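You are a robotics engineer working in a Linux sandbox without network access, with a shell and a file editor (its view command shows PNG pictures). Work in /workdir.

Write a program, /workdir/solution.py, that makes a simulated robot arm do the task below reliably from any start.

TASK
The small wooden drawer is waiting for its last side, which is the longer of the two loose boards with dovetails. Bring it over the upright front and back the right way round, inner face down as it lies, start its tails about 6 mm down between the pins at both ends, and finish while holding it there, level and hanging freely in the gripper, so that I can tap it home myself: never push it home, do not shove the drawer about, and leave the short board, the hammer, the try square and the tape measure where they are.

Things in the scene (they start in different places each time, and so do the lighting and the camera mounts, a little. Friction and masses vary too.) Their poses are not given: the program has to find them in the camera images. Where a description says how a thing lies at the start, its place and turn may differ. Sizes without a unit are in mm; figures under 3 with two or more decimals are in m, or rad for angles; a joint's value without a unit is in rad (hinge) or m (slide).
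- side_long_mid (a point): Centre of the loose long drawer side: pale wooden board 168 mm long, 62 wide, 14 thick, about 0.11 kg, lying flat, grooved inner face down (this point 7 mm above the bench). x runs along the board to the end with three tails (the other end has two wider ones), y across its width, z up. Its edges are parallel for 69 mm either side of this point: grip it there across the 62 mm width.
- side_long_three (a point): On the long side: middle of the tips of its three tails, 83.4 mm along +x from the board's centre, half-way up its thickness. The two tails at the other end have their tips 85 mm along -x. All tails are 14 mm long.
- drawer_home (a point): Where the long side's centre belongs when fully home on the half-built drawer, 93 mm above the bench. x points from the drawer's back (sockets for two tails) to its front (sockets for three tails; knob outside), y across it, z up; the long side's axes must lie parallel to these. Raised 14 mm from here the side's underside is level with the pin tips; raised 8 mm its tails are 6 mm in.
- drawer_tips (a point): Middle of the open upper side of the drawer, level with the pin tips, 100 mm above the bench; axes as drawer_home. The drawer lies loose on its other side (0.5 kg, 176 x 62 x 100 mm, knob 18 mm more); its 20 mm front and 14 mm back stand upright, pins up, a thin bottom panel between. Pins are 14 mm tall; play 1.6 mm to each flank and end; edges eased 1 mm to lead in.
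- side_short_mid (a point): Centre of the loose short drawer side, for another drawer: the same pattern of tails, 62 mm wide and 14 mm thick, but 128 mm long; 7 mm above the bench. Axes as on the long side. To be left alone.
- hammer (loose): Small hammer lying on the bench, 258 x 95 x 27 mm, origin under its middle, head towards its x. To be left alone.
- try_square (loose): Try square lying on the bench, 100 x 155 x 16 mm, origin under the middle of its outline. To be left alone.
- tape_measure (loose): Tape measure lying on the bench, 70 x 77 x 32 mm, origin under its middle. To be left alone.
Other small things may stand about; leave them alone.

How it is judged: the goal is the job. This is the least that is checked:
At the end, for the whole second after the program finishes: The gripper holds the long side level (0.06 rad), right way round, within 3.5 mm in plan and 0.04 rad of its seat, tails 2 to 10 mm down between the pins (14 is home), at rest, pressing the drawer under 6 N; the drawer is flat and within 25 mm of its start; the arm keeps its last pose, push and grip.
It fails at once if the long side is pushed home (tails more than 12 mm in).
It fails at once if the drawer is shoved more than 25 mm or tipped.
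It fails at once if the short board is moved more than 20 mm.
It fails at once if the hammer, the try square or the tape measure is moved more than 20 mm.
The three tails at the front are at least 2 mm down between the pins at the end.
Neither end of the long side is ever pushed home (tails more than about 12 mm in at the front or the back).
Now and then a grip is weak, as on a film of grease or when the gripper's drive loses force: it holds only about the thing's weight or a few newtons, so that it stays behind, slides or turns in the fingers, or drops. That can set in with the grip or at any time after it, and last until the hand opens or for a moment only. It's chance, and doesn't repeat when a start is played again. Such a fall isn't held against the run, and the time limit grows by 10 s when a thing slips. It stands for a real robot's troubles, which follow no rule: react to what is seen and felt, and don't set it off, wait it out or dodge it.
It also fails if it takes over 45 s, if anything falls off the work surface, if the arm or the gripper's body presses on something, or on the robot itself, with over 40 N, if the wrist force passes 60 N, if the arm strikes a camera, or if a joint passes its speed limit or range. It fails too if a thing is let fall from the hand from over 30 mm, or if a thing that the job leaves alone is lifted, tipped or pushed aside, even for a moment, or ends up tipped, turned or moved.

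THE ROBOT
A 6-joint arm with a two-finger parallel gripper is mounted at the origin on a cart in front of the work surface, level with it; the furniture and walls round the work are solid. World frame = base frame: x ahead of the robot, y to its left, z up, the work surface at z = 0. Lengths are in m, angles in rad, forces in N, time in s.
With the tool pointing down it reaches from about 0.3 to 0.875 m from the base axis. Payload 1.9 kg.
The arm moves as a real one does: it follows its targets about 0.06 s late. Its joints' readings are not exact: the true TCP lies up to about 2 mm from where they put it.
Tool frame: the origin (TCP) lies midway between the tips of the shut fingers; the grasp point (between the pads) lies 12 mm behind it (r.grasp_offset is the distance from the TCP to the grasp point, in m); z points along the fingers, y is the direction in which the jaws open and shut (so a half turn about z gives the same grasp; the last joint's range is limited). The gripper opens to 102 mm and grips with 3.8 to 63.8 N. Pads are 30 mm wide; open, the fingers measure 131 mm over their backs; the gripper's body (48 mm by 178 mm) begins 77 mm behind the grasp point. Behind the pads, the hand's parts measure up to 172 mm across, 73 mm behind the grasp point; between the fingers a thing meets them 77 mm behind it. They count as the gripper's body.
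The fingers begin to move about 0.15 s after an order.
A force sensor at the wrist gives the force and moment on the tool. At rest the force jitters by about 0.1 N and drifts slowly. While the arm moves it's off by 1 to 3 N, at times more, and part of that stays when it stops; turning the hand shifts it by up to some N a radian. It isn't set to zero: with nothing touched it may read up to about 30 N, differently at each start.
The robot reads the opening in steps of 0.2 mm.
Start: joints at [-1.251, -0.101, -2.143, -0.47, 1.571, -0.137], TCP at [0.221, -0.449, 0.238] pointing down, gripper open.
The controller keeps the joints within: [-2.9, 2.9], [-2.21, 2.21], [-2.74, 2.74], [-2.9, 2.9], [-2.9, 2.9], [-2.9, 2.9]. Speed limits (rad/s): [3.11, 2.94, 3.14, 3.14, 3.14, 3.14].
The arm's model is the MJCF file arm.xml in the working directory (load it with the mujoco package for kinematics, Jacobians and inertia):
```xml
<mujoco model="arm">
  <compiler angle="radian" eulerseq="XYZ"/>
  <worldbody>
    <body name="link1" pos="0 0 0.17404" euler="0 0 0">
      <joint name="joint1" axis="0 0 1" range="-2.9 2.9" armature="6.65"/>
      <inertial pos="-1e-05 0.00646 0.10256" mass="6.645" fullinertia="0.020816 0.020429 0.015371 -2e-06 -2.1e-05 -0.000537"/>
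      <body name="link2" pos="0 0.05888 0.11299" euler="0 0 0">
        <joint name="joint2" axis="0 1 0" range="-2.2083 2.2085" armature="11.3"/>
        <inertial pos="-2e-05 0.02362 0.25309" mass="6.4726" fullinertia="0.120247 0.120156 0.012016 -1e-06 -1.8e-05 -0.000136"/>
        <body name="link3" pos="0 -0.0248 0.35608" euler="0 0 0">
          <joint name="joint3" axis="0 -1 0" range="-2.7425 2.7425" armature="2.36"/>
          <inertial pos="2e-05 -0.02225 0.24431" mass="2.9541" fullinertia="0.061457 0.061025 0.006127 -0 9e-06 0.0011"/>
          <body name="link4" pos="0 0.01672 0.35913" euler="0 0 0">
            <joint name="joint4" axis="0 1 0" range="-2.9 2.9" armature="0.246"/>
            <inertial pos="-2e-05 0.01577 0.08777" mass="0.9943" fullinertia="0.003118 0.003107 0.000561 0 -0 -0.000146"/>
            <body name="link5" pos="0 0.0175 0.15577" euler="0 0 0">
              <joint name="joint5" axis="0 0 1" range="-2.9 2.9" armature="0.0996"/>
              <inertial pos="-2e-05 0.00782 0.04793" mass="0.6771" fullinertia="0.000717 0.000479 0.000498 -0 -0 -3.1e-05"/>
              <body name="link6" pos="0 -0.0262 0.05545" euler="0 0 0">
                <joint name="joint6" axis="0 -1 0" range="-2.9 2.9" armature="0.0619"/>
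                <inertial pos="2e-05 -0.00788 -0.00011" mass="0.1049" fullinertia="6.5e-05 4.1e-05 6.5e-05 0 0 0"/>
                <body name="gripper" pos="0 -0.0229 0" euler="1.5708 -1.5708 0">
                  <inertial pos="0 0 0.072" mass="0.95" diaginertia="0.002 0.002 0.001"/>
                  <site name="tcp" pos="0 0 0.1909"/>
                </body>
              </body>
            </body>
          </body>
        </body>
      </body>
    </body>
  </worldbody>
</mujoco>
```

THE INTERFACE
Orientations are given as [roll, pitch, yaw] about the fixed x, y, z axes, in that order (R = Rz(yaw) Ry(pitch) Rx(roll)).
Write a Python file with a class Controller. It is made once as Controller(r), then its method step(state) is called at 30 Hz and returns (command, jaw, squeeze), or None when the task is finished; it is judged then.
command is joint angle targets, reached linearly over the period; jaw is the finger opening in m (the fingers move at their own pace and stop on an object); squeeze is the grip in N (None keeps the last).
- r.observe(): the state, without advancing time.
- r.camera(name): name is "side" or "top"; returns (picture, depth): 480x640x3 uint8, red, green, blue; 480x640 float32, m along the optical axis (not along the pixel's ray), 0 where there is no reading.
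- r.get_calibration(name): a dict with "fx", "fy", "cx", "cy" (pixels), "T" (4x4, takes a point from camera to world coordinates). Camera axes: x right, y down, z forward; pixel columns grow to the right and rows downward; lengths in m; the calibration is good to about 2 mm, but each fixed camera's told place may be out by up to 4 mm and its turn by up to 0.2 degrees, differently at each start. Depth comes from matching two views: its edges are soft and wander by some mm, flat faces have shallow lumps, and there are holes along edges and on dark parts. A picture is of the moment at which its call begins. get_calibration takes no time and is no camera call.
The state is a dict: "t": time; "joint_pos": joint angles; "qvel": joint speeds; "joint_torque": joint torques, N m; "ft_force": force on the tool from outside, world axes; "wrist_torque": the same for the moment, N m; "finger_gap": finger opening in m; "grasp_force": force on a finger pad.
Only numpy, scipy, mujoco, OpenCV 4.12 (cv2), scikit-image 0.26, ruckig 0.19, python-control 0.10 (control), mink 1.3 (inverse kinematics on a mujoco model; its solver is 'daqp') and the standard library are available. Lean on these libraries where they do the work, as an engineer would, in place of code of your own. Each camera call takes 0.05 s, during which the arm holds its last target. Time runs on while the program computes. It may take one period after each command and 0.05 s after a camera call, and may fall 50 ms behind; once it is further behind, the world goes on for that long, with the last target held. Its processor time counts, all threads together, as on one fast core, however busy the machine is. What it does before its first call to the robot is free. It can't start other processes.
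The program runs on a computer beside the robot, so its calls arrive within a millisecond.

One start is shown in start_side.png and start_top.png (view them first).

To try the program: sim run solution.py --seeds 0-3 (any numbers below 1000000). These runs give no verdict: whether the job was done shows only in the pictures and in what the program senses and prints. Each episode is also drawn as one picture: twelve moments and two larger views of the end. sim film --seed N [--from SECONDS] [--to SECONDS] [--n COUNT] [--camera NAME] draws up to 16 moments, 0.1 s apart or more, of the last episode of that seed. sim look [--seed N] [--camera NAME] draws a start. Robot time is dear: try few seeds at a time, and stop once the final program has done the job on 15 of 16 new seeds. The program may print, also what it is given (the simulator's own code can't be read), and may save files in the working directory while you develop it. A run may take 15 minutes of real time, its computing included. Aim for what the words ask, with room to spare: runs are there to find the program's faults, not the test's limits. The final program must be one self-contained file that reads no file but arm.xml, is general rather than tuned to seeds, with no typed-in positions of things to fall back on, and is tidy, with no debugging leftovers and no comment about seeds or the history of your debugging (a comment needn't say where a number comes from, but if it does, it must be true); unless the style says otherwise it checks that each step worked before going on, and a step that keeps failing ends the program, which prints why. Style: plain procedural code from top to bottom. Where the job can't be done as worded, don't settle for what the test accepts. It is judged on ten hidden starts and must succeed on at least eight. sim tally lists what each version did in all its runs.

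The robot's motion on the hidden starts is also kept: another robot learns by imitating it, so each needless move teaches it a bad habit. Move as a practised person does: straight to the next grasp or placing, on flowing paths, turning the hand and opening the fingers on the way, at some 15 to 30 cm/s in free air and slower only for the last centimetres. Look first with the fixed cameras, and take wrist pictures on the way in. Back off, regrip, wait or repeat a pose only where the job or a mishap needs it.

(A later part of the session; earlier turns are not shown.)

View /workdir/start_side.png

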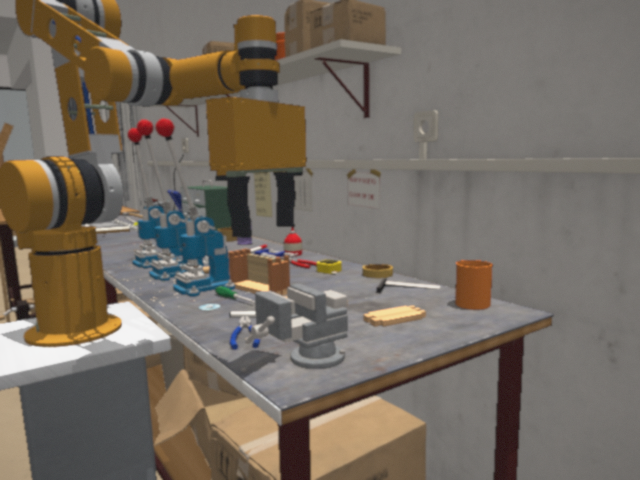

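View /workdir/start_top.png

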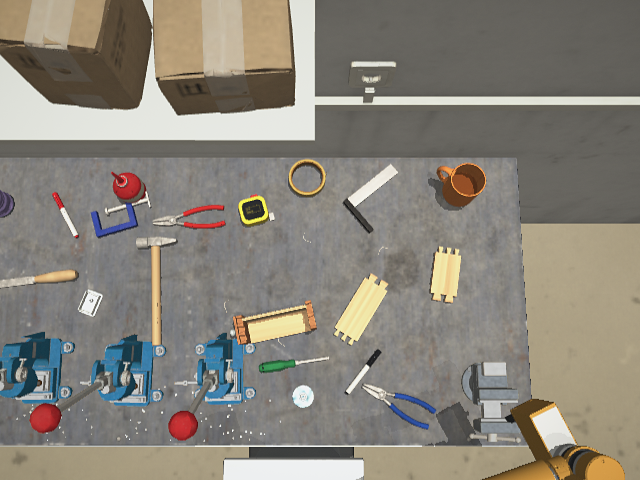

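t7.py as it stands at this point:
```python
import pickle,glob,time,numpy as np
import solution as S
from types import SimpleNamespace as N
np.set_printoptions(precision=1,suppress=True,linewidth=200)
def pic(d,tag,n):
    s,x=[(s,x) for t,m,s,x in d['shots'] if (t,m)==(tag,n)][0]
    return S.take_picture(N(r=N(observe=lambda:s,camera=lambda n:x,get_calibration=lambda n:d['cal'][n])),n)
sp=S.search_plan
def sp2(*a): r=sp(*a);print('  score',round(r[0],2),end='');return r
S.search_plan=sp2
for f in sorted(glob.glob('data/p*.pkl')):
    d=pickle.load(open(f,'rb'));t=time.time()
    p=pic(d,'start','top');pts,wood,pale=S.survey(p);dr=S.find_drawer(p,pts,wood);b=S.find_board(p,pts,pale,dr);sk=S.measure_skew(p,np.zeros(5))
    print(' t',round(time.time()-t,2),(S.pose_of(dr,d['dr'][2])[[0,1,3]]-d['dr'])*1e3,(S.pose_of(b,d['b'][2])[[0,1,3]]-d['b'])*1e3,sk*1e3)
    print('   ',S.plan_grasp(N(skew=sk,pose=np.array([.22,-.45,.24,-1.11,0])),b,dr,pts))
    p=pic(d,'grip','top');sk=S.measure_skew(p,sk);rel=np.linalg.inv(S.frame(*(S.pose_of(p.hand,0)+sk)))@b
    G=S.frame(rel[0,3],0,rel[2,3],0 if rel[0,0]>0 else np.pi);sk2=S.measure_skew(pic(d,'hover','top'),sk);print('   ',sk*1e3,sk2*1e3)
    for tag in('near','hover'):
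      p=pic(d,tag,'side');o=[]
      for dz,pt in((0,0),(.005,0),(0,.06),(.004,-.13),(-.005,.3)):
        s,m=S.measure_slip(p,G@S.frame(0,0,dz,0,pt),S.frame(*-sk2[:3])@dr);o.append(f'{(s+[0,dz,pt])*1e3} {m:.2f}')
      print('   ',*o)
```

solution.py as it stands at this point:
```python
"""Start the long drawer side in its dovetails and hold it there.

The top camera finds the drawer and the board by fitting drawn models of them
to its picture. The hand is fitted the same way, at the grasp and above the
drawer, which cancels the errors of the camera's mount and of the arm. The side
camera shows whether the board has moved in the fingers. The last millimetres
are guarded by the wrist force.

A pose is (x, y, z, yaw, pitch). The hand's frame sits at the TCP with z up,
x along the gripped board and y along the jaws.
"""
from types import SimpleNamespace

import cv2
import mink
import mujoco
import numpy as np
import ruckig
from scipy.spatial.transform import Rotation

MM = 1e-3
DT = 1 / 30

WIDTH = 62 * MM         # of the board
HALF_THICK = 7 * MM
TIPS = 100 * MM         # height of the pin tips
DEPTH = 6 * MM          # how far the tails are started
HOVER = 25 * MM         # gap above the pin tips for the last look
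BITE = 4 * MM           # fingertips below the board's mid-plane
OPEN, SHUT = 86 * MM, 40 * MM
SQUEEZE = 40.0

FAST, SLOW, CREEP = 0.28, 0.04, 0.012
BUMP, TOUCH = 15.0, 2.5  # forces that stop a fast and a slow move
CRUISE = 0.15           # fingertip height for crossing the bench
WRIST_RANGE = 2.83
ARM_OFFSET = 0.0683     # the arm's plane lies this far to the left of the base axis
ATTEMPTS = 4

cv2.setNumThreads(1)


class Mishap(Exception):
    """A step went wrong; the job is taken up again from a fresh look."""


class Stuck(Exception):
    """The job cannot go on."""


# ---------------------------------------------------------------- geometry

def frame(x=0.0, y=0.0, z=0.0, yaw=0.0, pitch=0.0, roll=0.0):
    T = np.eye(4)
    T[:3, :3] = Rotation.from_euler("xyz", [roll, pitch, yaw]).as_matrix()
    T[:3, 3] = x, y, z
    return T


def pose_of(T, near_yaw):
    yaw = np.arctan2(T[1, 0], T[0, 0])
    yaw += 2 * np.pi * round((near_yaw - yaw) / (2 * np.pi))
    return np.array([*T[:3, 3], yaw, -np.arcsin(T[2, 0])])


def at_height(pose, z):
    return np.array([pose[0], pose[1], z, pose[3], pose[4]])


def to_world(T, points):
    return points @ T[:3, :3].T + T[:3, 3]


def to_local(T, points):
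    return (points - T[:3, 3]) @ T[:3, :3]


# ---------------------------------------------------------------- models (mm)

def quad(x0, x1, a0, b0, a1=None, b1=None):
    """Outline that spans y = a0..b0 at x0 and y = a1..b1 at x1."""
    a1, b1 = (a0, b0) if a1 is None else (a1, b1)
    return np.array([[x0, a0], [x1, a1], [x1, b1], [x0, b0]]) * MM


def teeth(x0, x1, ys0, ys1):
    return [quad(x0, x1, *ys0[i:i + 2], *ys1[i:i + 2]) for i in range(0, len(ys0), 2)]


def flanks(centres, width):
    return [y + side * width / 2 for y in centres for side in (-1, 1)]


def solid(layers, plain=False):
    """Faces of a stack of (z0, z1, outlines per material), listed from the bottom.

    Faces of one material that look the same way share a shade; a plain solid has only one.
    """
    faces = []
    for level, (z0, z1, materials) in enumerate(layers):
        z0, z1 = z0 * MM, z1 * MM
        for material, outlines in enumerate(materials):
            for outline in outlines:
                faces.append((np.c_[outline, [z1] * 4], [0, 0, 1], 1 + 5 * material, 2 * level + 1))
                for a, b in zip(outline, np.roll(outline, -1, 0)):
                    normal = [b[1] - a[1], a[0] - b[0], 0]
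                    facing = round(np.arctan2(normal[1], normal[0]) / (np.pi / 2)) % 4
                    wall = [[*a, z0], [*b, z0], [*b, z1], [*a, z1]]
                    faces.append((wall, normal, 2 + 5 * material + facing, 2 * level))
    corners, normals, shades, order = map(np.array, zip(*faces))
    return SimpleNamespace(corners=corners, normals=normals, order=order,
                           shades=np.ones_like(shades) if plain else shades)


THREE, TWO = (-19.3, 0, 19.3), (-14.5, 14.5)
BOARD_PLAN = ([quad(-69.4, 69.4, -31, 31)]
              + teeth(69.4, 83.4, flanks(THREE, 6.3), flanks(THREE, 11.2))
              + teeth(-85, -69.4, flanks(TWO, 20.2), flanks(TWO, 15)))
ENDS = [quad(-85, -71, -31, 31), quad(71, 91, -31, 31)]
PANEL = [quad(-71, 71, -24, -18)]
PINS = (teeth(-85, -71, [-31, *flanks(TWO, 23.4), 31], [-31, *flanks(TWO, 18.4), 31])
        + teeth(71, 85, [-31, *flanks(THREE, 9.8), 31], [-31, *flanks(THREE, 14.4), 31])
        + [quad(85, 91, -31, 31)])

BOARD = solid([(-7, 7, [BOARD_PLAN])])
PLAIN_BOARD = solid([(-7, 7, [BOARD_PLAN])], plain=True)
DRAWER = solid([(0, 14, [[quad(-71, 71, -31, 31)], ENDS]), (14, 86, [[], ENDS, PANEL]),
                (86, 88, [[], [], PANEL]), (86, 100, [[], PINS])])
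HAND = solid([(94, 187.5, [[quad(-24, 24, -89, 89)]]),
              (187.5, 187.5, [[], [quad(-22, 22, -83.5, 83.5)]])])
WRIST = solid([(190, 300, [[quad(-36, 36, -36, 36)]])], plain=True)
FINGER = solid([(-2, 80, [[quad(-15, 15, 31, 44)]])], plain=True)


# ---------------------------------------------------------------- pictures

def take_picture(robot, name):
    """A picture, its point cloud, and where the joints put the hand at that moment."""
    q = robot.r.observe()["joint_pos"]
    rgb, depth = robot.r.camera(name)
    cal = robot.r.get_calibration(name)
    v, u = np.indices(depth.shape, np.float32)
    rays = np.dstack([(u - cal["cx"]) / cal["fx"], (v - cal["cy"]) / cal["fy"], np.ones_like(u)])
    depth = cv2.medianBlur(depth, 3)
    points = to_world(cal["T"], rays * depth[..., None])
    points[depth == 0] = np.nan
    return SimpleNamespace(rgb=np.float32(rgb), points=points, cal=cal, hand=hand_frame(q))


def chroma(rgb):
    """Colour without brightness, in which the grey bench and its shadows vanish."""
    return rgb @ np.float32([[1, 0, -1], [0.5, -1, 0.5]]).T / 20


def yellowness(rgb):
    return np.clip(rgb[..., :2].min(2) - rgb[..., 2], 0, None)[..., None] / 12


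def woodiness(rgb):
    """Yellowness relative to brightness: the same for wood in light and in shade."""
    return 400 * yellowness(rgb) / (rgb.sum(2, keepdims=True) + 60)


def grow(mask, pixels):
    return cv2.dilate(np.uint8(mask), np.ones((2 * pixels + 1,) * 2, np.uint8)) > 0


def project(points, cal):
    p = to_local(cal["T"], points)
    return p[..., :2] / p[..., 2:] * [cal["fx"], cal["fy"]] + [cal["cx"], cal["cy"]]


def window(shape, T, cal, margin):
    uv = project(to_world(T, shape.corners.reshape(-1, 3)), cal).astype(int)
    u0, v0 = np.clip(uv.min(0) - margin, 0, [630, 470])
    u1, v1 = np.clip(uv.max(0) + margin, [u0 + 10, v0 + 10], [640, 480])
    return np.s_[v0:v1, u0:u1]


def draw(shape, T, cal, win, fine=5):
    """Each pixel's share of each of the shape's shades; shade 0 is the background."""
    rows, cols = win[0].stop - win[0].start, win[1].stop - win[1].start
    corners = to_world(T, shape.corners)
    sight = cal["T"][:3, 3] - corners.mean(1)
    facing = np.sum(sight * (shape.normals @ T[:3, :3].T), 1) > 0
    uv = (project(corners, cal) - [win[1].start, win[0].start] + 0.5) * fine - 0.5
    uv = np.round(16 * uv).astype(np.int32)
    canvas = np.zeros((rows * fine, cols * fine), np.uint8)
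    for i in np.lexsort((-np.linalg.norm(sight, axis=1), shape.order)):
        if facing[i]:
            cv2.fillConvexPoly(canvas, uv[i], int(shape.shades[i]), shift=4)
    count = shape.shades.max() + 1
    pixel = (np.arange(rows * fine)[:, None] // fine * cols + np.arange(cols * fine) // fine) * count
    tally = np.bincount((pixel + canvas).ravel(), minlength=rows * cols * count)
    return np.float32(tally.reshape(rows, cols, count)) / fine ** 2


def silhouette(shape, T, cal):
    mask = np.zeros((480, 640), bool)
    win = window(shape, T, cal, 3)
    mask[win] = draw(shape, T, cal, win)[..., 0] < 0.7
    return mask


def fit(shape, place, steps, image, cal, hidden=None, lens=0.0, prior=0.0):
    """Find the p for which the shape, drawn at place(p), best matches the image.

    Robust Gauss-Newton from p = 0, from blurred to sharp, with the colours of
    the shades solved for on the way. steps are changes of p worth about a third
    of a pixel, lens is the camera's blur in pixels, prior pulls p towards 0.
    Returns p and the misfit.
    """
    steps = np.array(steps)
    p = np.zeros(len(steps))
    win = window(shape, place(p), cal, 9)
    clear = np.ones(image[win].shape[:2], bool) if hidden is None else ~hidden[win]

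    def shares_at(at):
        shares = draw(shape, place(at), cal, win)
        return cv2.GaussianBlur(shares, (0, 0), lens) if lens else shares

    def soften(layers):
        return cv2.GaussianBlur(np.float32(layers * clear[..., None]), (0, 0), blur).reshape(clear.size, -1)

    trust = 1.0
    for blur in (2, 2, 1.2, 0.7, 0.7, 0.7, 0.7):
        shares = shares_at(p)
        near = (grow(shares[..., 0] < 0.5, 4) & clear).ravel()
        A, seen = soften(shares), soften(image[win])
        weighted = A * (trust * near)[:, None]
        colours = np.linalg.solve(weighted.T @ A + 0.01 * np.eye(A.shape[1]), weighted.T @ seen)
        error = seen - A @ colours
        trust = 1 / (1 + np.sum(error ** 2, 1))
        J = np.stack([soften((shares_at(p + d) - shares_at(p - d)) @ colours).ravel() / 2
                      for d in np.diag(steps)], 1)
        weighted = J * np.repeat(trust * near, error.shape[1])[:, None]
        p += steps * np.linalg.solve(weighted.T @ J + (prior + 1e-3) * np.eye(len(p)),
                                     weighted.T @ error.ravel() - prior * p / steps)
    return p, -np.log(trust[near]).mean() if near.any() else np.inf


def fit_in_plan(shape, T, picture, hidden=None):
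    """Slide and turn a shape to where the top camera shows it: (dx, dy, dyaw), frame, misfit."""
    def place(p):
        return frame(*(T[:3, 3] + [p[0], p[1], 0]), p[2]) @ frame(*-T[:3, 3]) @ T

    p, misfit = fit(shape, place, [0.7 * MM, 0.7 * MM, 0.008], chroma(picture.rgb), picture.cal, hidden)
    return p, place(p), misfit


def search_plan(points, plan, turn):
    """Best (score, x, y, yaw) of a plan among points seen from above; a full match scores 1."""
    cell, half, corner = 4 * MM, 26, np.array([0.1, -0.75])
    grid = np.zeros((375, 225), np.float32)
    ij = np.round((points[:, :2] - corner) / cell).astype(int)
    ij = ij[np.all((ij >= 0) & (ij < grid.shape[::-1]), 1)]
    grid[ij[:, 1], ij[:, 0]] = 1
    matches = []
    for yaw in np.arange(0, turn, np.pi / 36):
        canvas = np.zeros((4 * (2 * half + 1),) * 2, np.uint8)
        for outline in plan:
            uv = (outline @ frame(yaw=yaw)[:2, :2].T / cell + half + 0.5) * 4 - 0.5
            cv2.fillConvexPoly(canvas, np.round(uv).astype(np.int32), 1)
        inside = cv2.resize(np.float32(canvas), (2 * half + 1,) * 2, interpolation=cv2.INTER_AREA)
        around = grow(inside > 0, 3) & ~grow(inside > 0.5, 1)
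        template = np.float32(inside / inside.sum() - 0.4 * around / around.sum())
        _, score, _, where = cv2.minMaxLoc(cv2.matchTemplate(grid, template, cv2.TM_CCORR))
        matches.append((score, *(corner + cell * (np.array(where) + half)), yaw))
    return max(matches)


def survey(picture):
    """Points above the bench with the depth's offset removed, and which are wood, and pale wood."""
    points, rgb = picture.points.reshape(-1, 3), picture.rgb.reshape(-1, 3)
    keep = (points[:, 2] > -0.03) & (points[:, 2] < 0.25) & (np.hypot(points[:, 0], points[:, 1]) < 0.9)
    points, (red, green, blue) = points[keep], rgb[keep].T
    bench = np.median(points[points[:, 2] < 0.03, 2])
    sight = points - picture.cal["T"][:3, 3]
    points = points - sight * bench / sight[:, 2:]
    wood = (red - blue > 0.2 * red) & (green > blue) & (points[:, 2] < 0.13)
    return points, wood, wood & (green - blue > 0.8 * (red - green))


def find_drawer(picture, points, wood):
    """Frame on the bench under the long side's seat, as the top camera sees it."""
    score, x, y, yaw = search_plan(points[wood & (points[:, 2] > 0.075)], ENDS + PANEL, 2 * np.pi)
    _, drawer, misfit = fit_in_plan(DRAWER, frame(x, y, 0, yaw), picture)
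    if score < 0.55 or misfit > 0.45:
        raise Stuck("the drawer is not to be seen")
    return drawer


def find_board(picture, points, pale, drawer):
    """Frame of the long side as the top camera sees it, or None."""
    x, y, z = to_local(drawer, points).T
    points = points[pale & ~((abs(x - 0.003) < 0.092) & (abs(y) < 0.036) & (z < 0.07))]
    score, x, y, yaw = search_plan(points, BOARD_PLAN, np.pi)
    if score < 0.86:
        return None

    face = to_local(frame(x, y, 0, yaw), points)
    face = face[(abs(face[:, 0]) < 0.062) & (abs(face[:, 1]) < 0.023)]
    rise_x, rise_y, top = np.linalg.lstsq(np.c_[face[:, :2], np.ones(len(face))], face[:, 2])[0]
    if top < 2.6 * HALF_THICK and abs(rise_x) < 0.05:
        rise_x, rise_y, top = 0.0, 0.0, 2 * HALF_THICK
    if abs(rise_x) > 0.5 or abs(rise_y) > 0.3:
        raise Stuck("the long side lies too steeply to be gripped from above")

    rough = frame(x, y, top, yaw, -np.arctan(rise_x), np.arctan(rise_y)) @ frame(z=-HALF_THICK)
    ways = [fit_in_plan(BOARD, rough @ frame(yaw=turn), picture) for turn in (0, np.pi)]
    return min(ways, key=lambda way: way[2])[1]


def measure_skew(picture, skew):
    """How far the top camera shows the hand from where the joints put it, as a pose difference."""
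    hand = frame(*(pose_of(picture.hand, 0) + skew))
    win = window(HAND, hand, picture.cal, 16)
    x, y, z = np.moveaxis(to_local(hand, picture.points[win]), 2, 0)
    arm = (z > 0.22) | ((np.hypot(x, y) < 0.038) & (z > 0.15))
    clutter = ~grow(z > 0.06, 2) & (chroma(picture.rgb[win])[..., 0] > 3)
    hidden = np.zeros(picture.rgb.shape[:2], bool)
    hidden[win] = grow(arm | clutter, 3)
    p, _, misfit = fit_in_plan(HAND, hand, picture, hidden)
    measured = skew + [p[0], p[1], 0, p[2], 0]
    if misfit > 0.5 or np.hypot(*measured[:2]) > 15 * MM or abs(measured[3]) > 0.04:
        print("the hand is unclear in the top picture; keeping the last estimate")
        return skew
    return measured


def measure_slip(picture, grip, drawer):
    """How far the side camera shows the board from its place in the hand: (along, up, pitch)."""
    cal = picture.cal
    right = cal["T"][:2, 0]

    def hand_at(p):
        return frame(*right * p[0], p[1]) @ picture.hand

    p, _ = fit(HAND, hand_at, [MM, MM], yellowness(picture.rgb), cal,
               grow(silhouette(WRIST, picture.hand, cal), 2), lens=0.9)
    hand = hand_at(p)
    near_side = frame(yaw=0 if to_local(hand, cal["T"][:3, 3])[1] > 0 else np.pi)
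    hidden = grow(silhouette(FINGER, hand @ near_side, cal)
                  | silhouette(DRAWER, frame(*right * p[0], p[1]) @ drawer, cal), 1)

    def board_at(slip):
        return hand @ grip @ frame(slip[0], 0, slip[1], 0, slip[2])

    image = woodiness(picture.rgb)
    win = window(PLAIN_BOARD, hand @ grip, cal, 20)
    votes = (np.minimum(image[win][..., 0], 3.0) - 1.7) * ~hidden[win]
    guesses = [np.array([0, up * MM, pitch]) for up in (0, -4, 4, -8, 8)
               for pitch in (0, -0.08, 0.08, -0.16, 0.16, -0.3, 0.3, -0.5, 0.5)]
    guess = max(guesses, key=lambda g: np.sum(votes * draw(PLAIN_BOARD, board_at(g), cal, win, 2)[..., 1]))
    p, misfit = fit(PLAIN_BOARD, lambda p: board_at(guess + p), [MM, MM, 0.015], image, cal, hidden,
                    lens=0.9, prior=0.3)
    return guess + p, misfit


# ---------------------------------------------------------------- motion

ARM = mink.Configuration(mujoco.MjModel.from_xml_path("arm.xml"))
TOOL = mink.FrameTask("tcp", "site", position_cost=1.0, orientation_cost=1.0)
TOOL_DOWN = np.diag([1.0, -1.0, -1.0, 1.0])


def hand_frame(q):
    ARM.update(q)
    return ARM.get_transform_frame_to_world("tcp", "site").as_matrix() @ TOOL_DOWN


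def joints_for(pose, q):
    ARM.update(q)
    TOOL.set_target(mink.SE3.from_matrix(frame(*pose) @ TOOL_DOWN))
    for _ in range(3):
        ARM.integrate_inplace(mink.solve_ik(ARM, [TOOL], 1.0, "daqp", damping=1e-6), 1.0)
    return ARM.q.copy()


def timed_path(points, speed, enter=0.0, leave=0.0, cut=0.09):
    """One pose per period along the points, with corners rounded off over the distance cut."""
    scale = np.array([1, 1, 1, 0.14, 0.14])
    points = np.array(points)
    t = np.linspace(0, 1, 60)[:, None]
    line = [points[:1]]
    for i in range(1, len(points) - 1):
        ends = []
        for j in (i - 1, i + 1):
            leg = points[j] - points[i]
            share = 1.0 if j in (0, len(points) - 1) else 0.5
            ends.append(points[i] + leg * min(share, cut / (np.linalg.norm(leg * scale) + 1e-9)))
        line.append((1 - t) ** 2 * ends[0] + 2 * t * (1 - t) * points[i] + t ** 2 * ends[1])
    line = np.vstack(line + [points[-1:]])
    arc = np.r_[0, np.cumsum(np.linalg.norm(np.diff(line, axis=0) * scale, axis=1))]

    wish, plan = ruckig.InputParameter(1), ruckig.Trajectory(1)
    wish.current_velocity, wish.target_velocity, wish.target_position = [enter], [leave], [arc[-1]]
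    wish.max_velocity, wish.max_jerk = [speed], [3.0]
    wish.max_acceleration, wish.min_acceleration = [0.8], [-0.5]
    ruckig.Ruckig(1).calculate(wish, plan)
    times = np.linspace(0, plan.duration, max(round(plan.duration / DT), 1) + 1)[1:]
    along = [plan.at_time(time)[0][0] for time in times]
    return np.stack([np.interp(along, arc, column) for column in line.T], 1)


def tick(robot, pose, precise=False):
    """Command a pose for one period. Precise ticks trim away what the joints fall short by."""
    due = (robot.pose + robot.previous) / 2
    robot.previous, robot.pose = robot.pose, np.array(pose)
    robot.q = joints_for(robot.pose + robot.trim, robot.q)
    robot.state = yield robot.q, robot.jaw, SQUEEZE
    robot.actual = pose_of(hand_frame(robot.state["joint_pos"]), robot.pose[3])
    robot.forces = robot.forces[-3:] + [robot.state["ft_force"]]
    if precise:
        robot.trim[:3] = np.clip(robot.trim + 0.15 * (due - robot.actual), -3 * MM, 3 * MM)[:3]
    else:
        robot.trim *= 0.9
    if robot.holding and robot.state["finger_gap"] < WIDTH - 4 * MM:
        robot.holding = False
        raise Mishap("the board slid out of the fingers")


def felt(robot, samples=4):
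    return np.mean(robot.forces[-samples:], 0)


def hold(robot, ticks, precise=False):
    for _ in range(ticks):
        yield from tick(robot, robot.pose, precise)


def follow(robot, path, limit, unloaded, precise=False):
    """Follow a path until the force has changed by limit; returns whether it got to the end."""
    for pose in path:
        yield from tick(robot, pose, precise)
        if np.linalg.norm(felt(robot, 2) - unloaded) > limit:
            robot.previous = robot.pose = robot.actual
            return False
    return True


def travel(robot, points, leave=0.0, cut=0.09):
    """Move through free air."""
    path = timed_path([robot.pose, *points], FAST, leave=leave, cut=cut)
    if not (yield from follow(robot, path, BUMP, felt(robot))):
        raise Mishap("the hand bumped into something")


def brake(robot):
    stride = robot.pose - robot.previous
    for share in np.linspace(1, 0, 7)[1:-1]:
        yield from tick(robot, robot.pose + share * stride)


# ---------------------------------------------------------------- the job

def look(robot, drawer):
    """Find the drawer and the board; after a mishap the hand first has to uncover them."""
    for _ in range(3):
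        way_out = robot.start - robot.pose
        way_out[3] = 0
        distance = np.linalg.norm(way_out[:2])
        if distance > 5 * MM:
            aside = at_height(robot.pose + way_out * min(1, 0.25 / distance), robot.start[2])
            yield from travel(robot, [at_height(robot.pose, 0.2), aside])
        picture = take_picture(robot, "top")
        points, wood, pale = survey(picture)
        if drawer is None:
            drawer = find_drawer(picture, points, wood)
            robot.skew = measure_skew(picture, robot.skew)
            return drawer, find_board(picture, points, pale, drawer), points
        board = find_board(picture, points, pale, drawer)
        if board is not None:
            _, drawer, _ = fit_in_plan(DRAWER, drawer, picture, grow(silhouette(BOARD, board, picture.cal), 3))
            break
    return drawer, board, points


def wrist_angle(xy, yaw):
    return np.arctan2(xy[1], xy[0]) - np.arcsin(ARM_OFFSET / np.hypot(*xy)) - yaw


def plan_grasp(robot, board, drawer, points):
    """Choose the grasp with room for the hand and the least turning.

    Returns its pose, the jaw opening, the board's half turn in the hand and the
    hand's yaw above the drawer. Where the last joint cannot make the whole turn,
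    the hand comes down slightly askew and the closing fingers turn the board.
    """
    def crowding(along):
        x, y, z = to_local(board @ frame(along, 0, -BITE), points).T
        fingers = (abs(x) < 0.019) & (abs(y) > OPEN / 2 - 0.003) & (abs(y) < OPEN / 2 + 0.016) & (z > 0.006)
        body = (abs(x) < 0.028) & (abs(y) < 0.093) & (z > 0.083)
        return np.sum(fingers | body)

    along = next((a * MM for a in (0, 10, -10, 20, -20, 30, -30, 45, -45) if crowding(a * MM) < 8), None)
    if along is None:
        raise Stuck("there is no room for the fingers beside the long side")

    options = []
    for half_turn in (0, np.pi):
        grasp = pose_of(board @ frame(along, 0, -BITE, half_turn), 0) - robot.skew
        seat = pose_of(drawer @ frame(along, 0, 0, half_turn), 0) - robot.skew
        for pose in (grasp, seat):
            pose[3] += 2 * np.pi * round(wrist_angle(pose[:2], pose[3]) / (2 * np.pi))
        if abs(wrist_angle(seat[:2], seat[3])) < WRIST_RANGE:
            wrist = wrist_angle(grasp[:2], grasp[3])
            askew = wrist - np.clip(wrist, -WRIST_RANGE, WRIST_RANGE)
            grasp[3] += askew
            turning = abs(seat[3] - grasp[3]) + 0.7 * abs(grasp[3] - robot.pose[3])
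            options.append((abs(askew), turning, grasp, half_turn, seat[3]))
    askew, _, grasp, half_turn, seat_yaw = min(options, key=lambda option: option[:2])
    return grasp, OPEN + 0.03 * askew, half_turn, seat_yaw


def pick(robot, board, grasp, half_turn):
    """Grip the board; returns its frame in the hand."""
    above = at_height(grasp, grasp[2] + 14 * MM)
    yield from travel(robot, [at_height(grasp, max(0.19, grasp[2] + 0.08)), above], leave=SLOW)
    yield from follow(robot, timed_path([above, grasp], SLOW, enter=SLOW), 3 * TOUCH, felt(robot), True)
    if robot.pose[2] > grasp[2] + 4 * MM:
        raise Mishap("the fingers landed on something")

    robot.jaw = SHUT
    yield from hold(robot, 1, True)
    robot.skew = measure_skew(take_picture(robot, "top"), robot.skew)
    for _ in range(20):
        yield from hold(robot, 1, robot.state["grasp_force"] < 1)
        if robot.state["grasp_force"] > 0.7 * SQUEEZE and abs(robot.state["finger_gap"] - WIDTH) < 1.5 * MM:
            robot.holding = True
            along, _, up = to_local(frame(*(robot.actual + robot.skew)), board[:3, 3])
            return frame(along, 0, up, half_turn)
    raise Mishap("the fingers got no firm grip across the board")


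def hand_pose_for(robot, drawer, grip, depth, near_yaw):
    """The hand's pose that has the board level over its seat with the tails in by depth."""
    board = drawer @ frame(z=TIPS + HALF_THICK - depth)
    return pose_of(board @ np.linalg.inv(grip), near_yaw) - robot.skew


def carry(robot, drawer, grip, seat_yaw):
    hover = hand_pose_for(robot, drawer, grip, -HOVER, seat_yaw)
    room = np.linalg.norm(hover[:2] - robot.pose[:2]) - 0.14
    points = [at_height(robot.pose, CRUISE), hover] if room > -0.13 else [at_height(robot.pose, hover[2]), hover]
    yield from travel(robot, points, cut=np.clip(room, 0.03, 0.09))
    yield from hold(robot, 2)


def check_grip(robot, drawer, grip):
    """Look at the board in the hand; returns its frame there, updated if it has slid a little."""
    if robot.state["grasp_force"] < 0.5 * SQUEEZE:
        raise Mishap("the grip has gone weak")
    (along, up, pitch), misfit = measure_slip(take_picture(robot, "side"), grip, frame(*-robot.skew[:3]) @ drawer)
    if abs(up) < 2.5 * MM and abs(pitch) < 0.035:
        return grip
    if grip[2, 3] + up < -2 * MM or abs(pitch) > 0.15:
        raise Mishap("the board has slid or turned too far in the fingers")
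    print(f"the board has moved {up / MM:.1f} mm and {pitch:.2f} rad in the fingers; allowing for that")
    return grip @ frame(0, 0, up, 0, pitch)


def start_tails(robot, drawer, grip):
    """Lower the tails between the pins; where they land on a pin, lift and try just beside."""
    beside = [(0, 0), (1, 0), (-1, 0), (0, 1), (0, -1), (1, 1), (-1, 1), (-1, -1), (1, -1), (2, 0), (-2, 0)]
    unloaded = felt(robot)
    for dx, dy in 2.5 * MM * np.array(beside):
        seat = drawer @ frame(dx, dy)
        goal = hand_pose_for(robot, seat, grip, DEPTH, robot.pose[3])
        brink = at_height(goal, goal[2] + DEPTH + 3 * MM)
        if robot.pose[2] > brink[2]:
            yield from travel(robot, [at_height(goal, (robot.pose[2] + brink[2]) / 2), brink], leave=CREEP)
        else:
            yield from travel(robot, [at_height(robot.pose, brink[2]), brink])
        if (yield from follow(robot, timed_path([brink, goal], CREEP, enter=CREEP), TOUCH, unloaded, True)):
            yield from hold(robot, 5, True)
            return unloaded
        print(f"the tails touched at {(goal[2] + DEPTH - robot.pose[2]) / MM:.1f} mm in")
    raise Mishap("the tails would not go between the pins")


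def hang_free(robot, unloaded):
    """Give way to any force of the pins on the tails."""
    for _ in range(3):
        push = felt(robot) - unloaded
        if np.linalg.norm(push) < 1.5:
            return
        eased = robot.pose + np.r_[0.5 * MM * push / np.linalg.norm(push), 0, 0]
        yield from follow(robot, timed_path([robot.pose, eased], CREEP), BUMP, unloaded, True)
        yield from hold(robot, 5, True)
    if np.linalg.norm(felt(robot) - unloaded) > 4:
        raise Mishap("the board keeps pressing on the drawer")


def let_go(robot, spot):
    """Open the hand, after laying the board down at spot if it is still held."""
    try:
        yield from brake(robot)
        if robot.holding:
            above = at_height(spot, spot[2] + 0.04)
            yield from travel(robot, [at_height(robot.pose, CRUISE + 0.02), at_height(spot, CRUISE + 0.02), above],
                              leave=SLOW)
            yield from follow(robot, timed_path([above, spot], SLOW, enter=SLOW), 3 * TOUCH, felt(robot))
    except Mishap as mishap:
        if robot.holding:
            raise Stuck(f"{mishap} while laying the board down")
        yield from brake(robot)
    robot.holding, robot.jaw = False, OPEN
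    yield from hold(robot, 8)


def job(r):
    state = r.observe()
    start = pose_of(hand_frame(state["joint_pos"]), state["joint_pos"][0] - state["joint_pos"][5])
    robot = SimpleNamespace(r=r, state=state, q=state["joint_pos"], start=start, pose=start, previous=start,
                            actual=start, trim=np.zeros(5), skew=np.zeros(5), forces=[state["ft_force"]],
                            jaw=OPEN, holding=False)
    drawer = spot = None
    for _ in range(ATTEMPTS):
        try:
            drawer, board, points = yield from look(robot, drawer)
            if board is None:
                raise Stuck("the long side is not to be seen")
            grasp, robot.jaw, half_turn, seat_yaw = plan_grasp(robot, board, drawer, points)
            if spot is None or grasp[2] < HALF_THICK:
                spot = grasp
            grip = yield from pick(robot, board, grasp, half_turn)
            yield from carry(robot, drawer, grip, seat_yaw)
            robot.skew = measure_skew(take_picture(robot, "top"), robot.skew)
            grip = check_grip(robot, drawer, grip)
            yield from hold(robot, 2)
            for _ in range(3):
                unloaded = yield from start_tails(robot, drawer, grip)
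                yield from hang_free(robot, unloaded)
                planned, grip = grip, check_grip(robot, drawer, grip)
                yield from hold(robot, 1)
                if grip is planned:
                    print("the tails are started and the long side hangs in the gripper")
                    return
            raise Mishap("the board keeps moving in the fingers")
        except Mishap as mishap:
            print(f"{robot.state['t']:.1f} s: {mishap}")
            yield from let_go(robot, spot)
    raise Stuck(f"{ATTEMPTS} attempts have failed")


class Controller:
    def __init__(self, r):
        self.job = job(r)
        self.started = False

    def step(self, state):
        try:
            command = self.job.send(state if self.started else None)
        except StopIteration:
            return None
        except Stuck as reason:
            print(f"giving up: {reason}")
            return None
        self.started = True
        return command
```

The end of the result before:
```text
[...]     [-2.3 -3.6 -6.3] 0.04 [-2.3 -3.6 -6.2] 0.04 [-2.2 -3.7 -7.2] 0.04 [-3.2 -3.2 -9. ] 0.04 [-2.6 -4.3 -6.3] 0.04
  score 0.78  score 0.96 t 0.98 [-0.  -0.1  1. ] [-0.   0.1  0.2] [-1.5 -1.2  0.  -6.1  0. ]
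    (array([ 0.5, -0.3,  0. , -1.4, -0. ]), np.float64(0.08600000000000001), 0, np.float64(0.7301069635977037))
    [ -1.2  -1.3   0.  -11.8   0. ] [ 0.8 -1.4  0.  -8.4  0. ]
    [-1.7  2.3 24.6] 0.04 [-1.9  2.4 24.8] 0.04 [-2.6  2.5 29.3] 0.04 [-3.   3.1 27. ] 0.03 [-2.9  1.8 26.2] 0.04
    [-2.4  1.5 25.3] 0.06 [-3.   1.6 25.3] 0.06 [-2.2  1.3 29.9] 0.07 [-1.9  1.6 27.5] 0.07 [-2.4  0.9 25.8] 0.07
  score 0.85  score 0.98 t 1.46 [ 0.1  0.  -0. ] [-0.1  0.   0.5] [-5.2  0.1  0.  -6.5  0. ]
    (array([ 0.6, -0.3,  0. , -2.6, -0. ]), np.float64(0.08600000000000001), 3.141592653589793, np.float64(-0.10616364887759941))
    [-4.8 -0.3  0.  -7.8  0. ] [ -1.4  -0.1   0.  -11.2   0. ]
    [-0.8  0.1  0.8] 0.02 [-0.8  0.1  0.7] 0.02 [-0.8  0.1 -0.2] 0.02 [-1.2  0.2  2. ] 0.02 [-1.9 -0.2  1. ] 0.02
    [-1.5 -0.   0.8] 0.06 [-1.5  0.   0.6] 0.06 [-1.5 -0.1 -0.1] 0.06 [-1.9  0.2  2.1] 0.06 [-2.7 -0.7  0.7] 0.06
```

```bash
cd /workdir; cat > t8.py <<'E'
exec(open('t7.py').read().split('sp=S.search')[0])
import cv2
rows=[]
for f in sorted(glob.glob('data/p*.pkl')):
  d=pickle.load(open(f,'rb'));row=[]
  for tag in('near','hover'):
    p=pic(d,tag,'side');cal=p.cal;right=cal['T'][:2,0]
    ha=lambda q:S.frame(*right*q[0],q[1])@p.hand
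    q,m=S.fit(S.HAND,ha,[.001,.001],S.yellowness(p.rgb),cal,S.grow(S.silhouette(S.WRIST,p.hand,cal),2),lens=.9);print(tag,q*1e3,m)
    u,v=S.project(p.hand[:3,3],cal).astype(int);u-=40;v-=85
    im=cv2.resize(np.uint8(np.clip(p.rgb[v:v+105,u:u+80]*1.4,0,255)),None,fx=6,fy=6,interpolation=cv2.INTER_CUBIC)
    for sh,T in((S.HAND,ha(q)),(S.BOARD,ha(q)@S.frame(z=.0013))):
      for c in sh.corners[:5]: cv2.polylines(im,[np.int32((S.project(S.to_world(T,c),cal)-[u,v]+.5)*6)],True,(0,255,255))
    row.append(im)
  rows.append(np.hstack(row))
cv2.imwrite('a.png',np.vstack([np.hstack(rows[i:i+2]) for i in(0,2,4)])[...,::-1])
E
python t8.py
```

View /workdir/a.png

```text
near [-1.8  4.1] 0.11986913217882195
hover [-2.1  4.7] 0.11098638203858587
near [-0.9 -0.3] 0.07027368626058952
hover [ 1.4 -1.6] 0.043365228562877584
near [ 5.5 -0.2] 0.05350158198740057
hover [ 6.2 -0.2] 0.08941673915258452
near [ 0.2 -1.6] 0.09575092568713353
hover [-0.6 -1. ] 0.08877351928872049
near [2.9 2.3] 0.11373291447531807
hover [2.8 2.5] 0.13209465950926313
near [ 1.1 -0.2] 0.052936798968862595
hover [0.5 0.1] 0.052613133130154206
```

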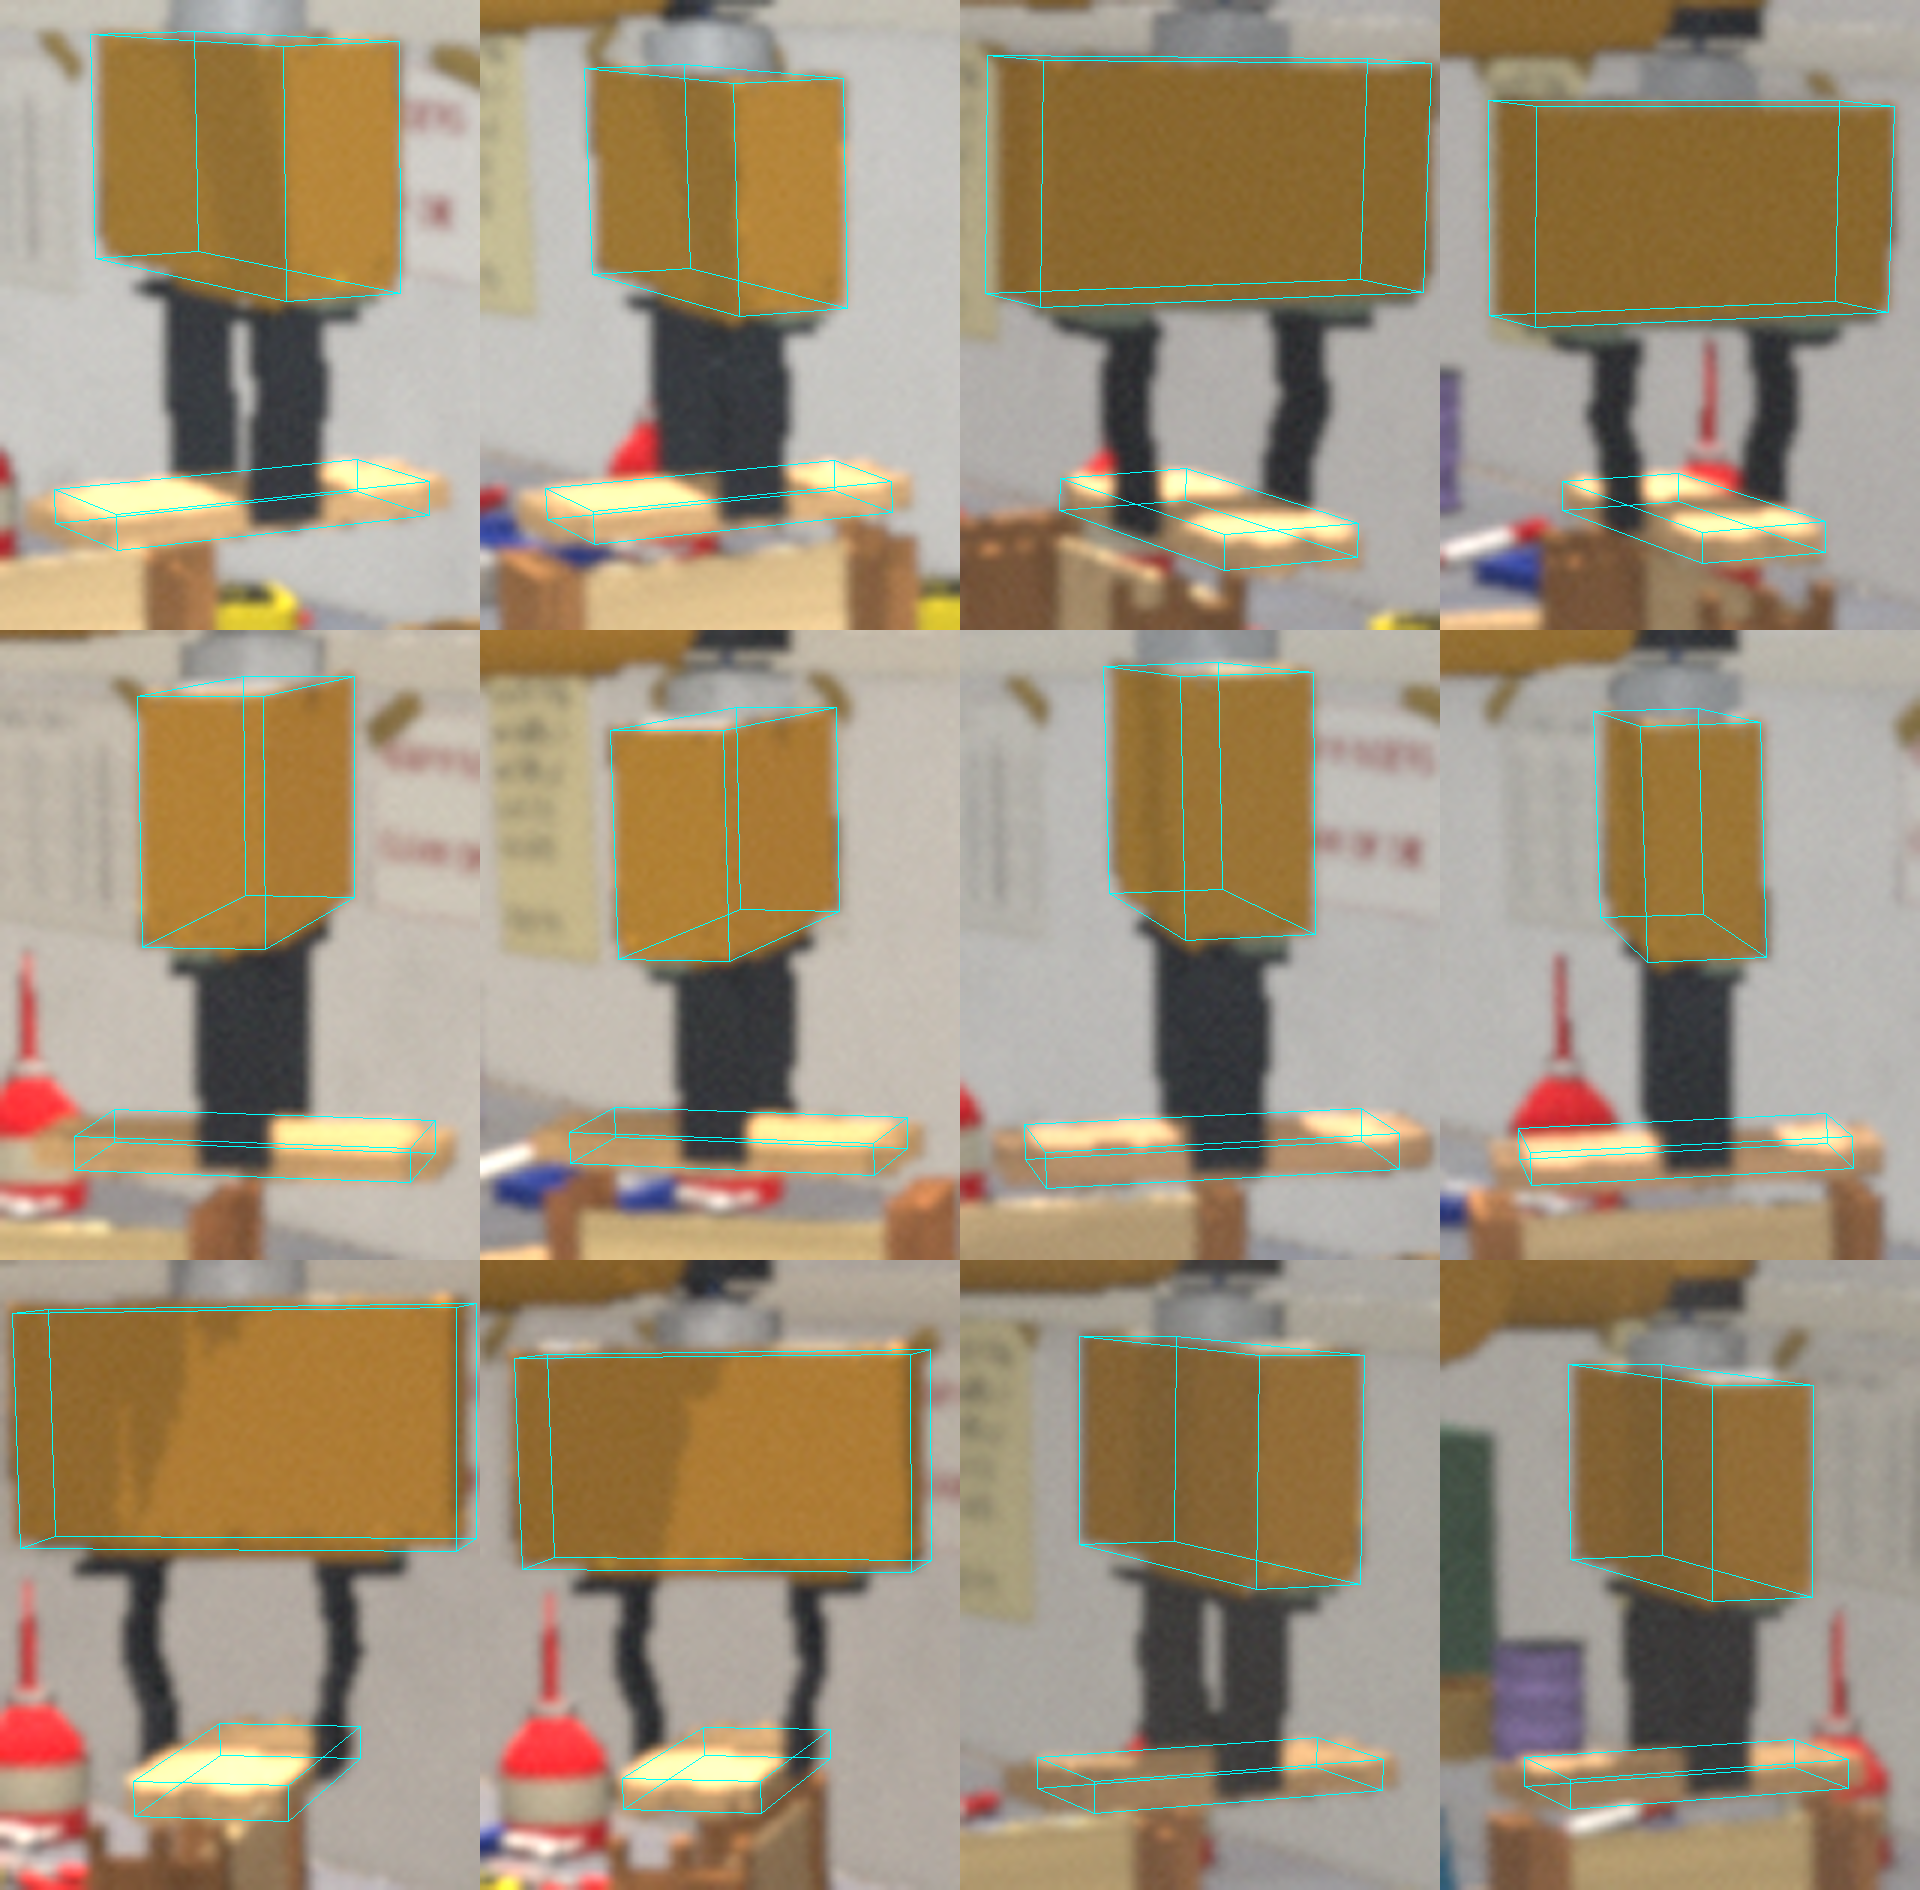

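```bash
cd /workdir; python - <<'E'
s=open('solution.py').read()
s=s.replace('''WRIST = solid([(190, 300, [[quad(-36, 36, -36, 36)]])], plain=True)\n''','')
s=s.replace('''yellowness(picture.rgb), cal,
               grow(silhouette(WRIST, picture.hand, cal), 2), lens=0.9)''','yellowness(picture.rgb), cal, lens=0.9)')
s=s.replace("abs(up) < 2.5 * MM and abs(pitch) < 0.035","abs(up) < 3 * MM and abs(pitch) < 0.04")
open('solution.py','w').write(s)
E
cat > dev_tail.py <<'E'

import pickle,time
np.set_printoptions(precision=1,suppress=True,linewidth=200)
LOG=dict(ticks=[],slip=[],top=[]);RB=[]
_tick,_slip,_skew,_job,_pg=tick,measure_slip,measure_skew,job,plan_grasp
def tick(robot,pose,precise=False):
    RB[:]=[robot]
    yield from _tick(robot,pose,precise)
    LOG['ticks'].append((robot.state,robot.pose,robot.actual,precise))
def measure_slip(p,g,d):
    o=_slip(p,g,d);print('slip',o[0]*1e3,round(o[1],2),'grip',g[:3,3]*1e3);LOG['slip'].append((p.rgb,p.cal,p.hand,g,d));return o
def measure_skew(p,s):
    o=_skew(p,s);print('skew',o[[0,1,3]]*1e3);LOG['top'].append((p.rgb,p.cal,p.hand));return o
def plan_grasp(robot,b,d,pts):
    o=_pg(robot,b,d,pts);print('board',pose_of(b,0)*1e3,'drawer',pose_of(d,0)*1e3,'along',round(to_local(b,(o[0]+robot.skew)[:3])[0]*1e3),'jaw',o[1]);return o
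def job(r):
    try:
        yield from _job(r)
        robot=RB[0];print('done at',robot.state['t'],'err',(robot.actual-robot.pose)*1e3)
        if PROBE:
            home=robot.actual.copy();F0=felt(robot);out=[];R=frame(yaw=home[3])[:3,:3]
            for d in([1,0,0],[-1,0,0],[0,1,0],[0,-1,0]):
                yield from hold(robot,8,True);F0=felt(robot)
                for i in range(45):
                    yield from tick(robot,robot.pose+np.r_[R@d*.00012,0,0],True)
                    if (felt(robot,2)-F0)@(R@d)<-1.2:break
                out.append((robot.actual-home)[:3]@(R@d)*1e3)
                yield from follow(robot,timed_path([robot.pose,home],.02),99,F0,True)
            print('PLAY +x -x +y -y',np.array(out),'handyaw',round(home[3],2))
    finally:
        pickle.dump(LOG,open(f'data/r{time.time_ns()}.pkl','wb'))
E
(cat solution.py; echo PROBE=1; cat dev_tail.py) > dev.py; sim run dev.py --seeds 0-5
```

```text
seed 0: ran (13.92 s, 0.83 s of it while the program computed)
  peaks (forces smoothed over 0.04 s; joint_speed as a share of its limit): {'wrist_N': 2.3, 'joint_speed': 0.32}
  printed:
    skew [ 1.  -2.8 -4.8]
    board [ 519.2 -448.5    7.  1375.3   -0. ] drawer [ 572.3  -32.9    0.  2677.9   -0. ] along 0 jaw 0.08600000000000001
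    skew [  2.3  -2.7 -13. ]
    skew [ 4.7 -1.3 -9.6]
    slip [-2.4 -0.7 -0.1] 0.06 grip [-0.1  0.   3.6]
    slip [ -1.8  -1.1 -32.1] 0.08 grip [-0.1  0.   3.6]
    the tails are started and the long side hangs in the gripper
    done at 8.25 err [-0.1 -0.1 -0.3 -0.3  0.5]
    PLAY +x -x +y -y [1.3 1.9 2.6 0.5] handyaw -0.45
seed 1: ran (14.17 s, 0.72 s of it while the program computed)
  peaks (forces smoothed over 0.04 s; joint_speed as a share of its limit): {'wrist_N': 2.41, 'joint_speed': 0.38}
  printed:
    skew [-2.8  1.7 -6.2]
    board [ 606.9 -356.1    7.  2662.3   -0. ] drawer [ 558.3   30.3    0.  -845.4   -0. ] along 0 jaw 0.08600000000000001
    skew [-2.3  2.7 -8.6]
    skew [-0.8  2.9 -8.3]
    slip [ -2.3  -1.3 -10.1] 0.09 grip [-0.5  0.   3.6]
    slip [ -1.   -2.  -11.9] 0.05 grip [-0.5  0.   3.6]
    the tails are started and the long side hangs in the gripper
    done at 8.8667 err [-0.3 -0.1 -0.5 -0.4 -0.3]
    PLAY +x -x +y -y [1.9 1.2 2.2 1.1] handyaw 2.3
seed 2: ran (13.78 s, 0.8 s of it while the program computed)
  peaks (forces smoothed over 0.04 s; joint_speed as a share of its limit): {'wrist_N': 2.56, 'joint_speed': 0.22}
  printed:
    skew [ 1.6 -2.7 -8.9]
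    board [ 612.1 -325.8    7.  2099.5   -0. ] drawer [ 564.3   -3.6    0.  2958.2   -0. ] along 0 jaw 0.08600000000000001
    skew [ 4.  -1.6 -7.1]
    skew [ 5.1 -0.4 -7.8]
    slip [-2.4 -0.2 -0.4] 0.07 grip [-0.9  0.   3.6]
    slip [-0.3 -0.1 -0.6] 0.07 grip [-0.9  0.   3.6]
    the tails are started and the long side hangs in the gripper
    done at 8.1917 err [-0.1 -0.1 -0.4 -0.1  0.6]
    PLAY +x -x +y -y [1.8 1.4 1.4 1.8] handyaw -0.18
seed 3: ran (13.56 s, 0.94 s of it while the program computed)
  peaks (forces smoothed over 0.04 s; joint_speed as a share of its limit): {'wrist_N': 2.24, 'joint_speed': 0.36}
  printed:
    skew [-0.1 -6.9 -3.1]
    board [ 464.6 -352.     7.  2500.6   -0. ] drawer [ 553.8   50.     0.  1516.9   -0. ] along 0 jaw 0.08600000000000001
    skew [ 0.8 -5.9 -5.1]
    skew [ 2.3 -3.4 -4.9]
    slip [-1.5 -0.2 -3. ] 0.07 grip [-0.9  0.   3.4]
    slip [-0.2 -0.2 -5.8] 0.03 grip [-0.9  0.   3.4]
    the tails are started and the long side hangs in the gripper
    done at 8.0583 err [-0.1  0.2 -0.3 -0.1 -0.1]
    PLAY +x -x +y -y [0.9 1.9 2.7 0.7] handyaw -1.62
seed 4: ran (14.75 s, 0.73 s of it while the program computed)
  peaks (forces smoothed over 0.04 s; joint_speed as a share of its limit): {'wrist_N': 2.2, 'joint_speed': 0.43}
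  printed:
    skew [-5.2  0.1 -6.5]
    board [ 605.1 -266.1    7.   508.8   -0. ] drawer [ 534.8  140.5    0.  3028.9   -0. ] along 0 jaw 0.08600000000000001
    skew [-4.4 -0.9 -9. ]
    skew [ -1.4  -0.1 -11. ]
    slip [-2.4 -0.1 -6.8] 0.05 grip [0.3 0.  3.4]
    slip [-0.5 -0.1  2.5] 0.02 grip [0.3 0.  3.4]
    the tails are started and the long side hangs in the gripper
    done at 9.1833 err [-0.2 -0.1 -0.4  0.   0.5]
    PLAY +x -x +y -y [3.1 0.2 2.7 0.9] handyaw -0.1
seed 5: ran (15.1 s, 0.77 s of it while the program computed)
  peaks (forces smoothed over 0.04 s; joint_speed as a share of its limit): {'wrist_N': 2.45, 'joint_speed': 0.31}
  printed:
    skew [-1.5 -1.2 -6.1]
    board [  478.4  -299.3     7.  -1454.9    -0. ] drawer [634.9  10.4   0.  724.   -0. ] along 0 jaw 0.08600000000000001
    skew [ -0.4  -1.1 -10.6]
    skew [ 0.9 -1.5 -9. ]
    slip [-1.9  1.5 27.4] 0.06 grip [-0.8  0.   3.5]
    slip [-0.9  1.7 46.6] 0.06 grip [-0.8  0.   3.5]
    the board has moved 1.7 mm and 0.05 rad in the fingers; allowing for that
    slip [ -0.2   1.4 -11.9] 0.06 grip [-0.8  0.   5.2]
    the tails are started and the long side hangs in the gripper
    done at 9.7667 err [-0.4  0.1 -0.5  0.6  0.2]
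    PLAY +x -x +y -y [2.1 0.8 0.7 2.3] handyaw 0.73
seed 0 drawn, picture: /workdir/pics/film_18_0.png
seed 1 drawn, picture: /workdir/pics/film_18_1.png
seed 2 drawn, picture: /workdir/pics/film_18_2.png
seed 3 drawn, picture: /workdir/pics/film_18_3.png
seed 4 drawn, picture: /workdir/pics/film_18_4.png
seed 5 drawn, picture: /workdir/pics/film_18_5.png
6 run
```

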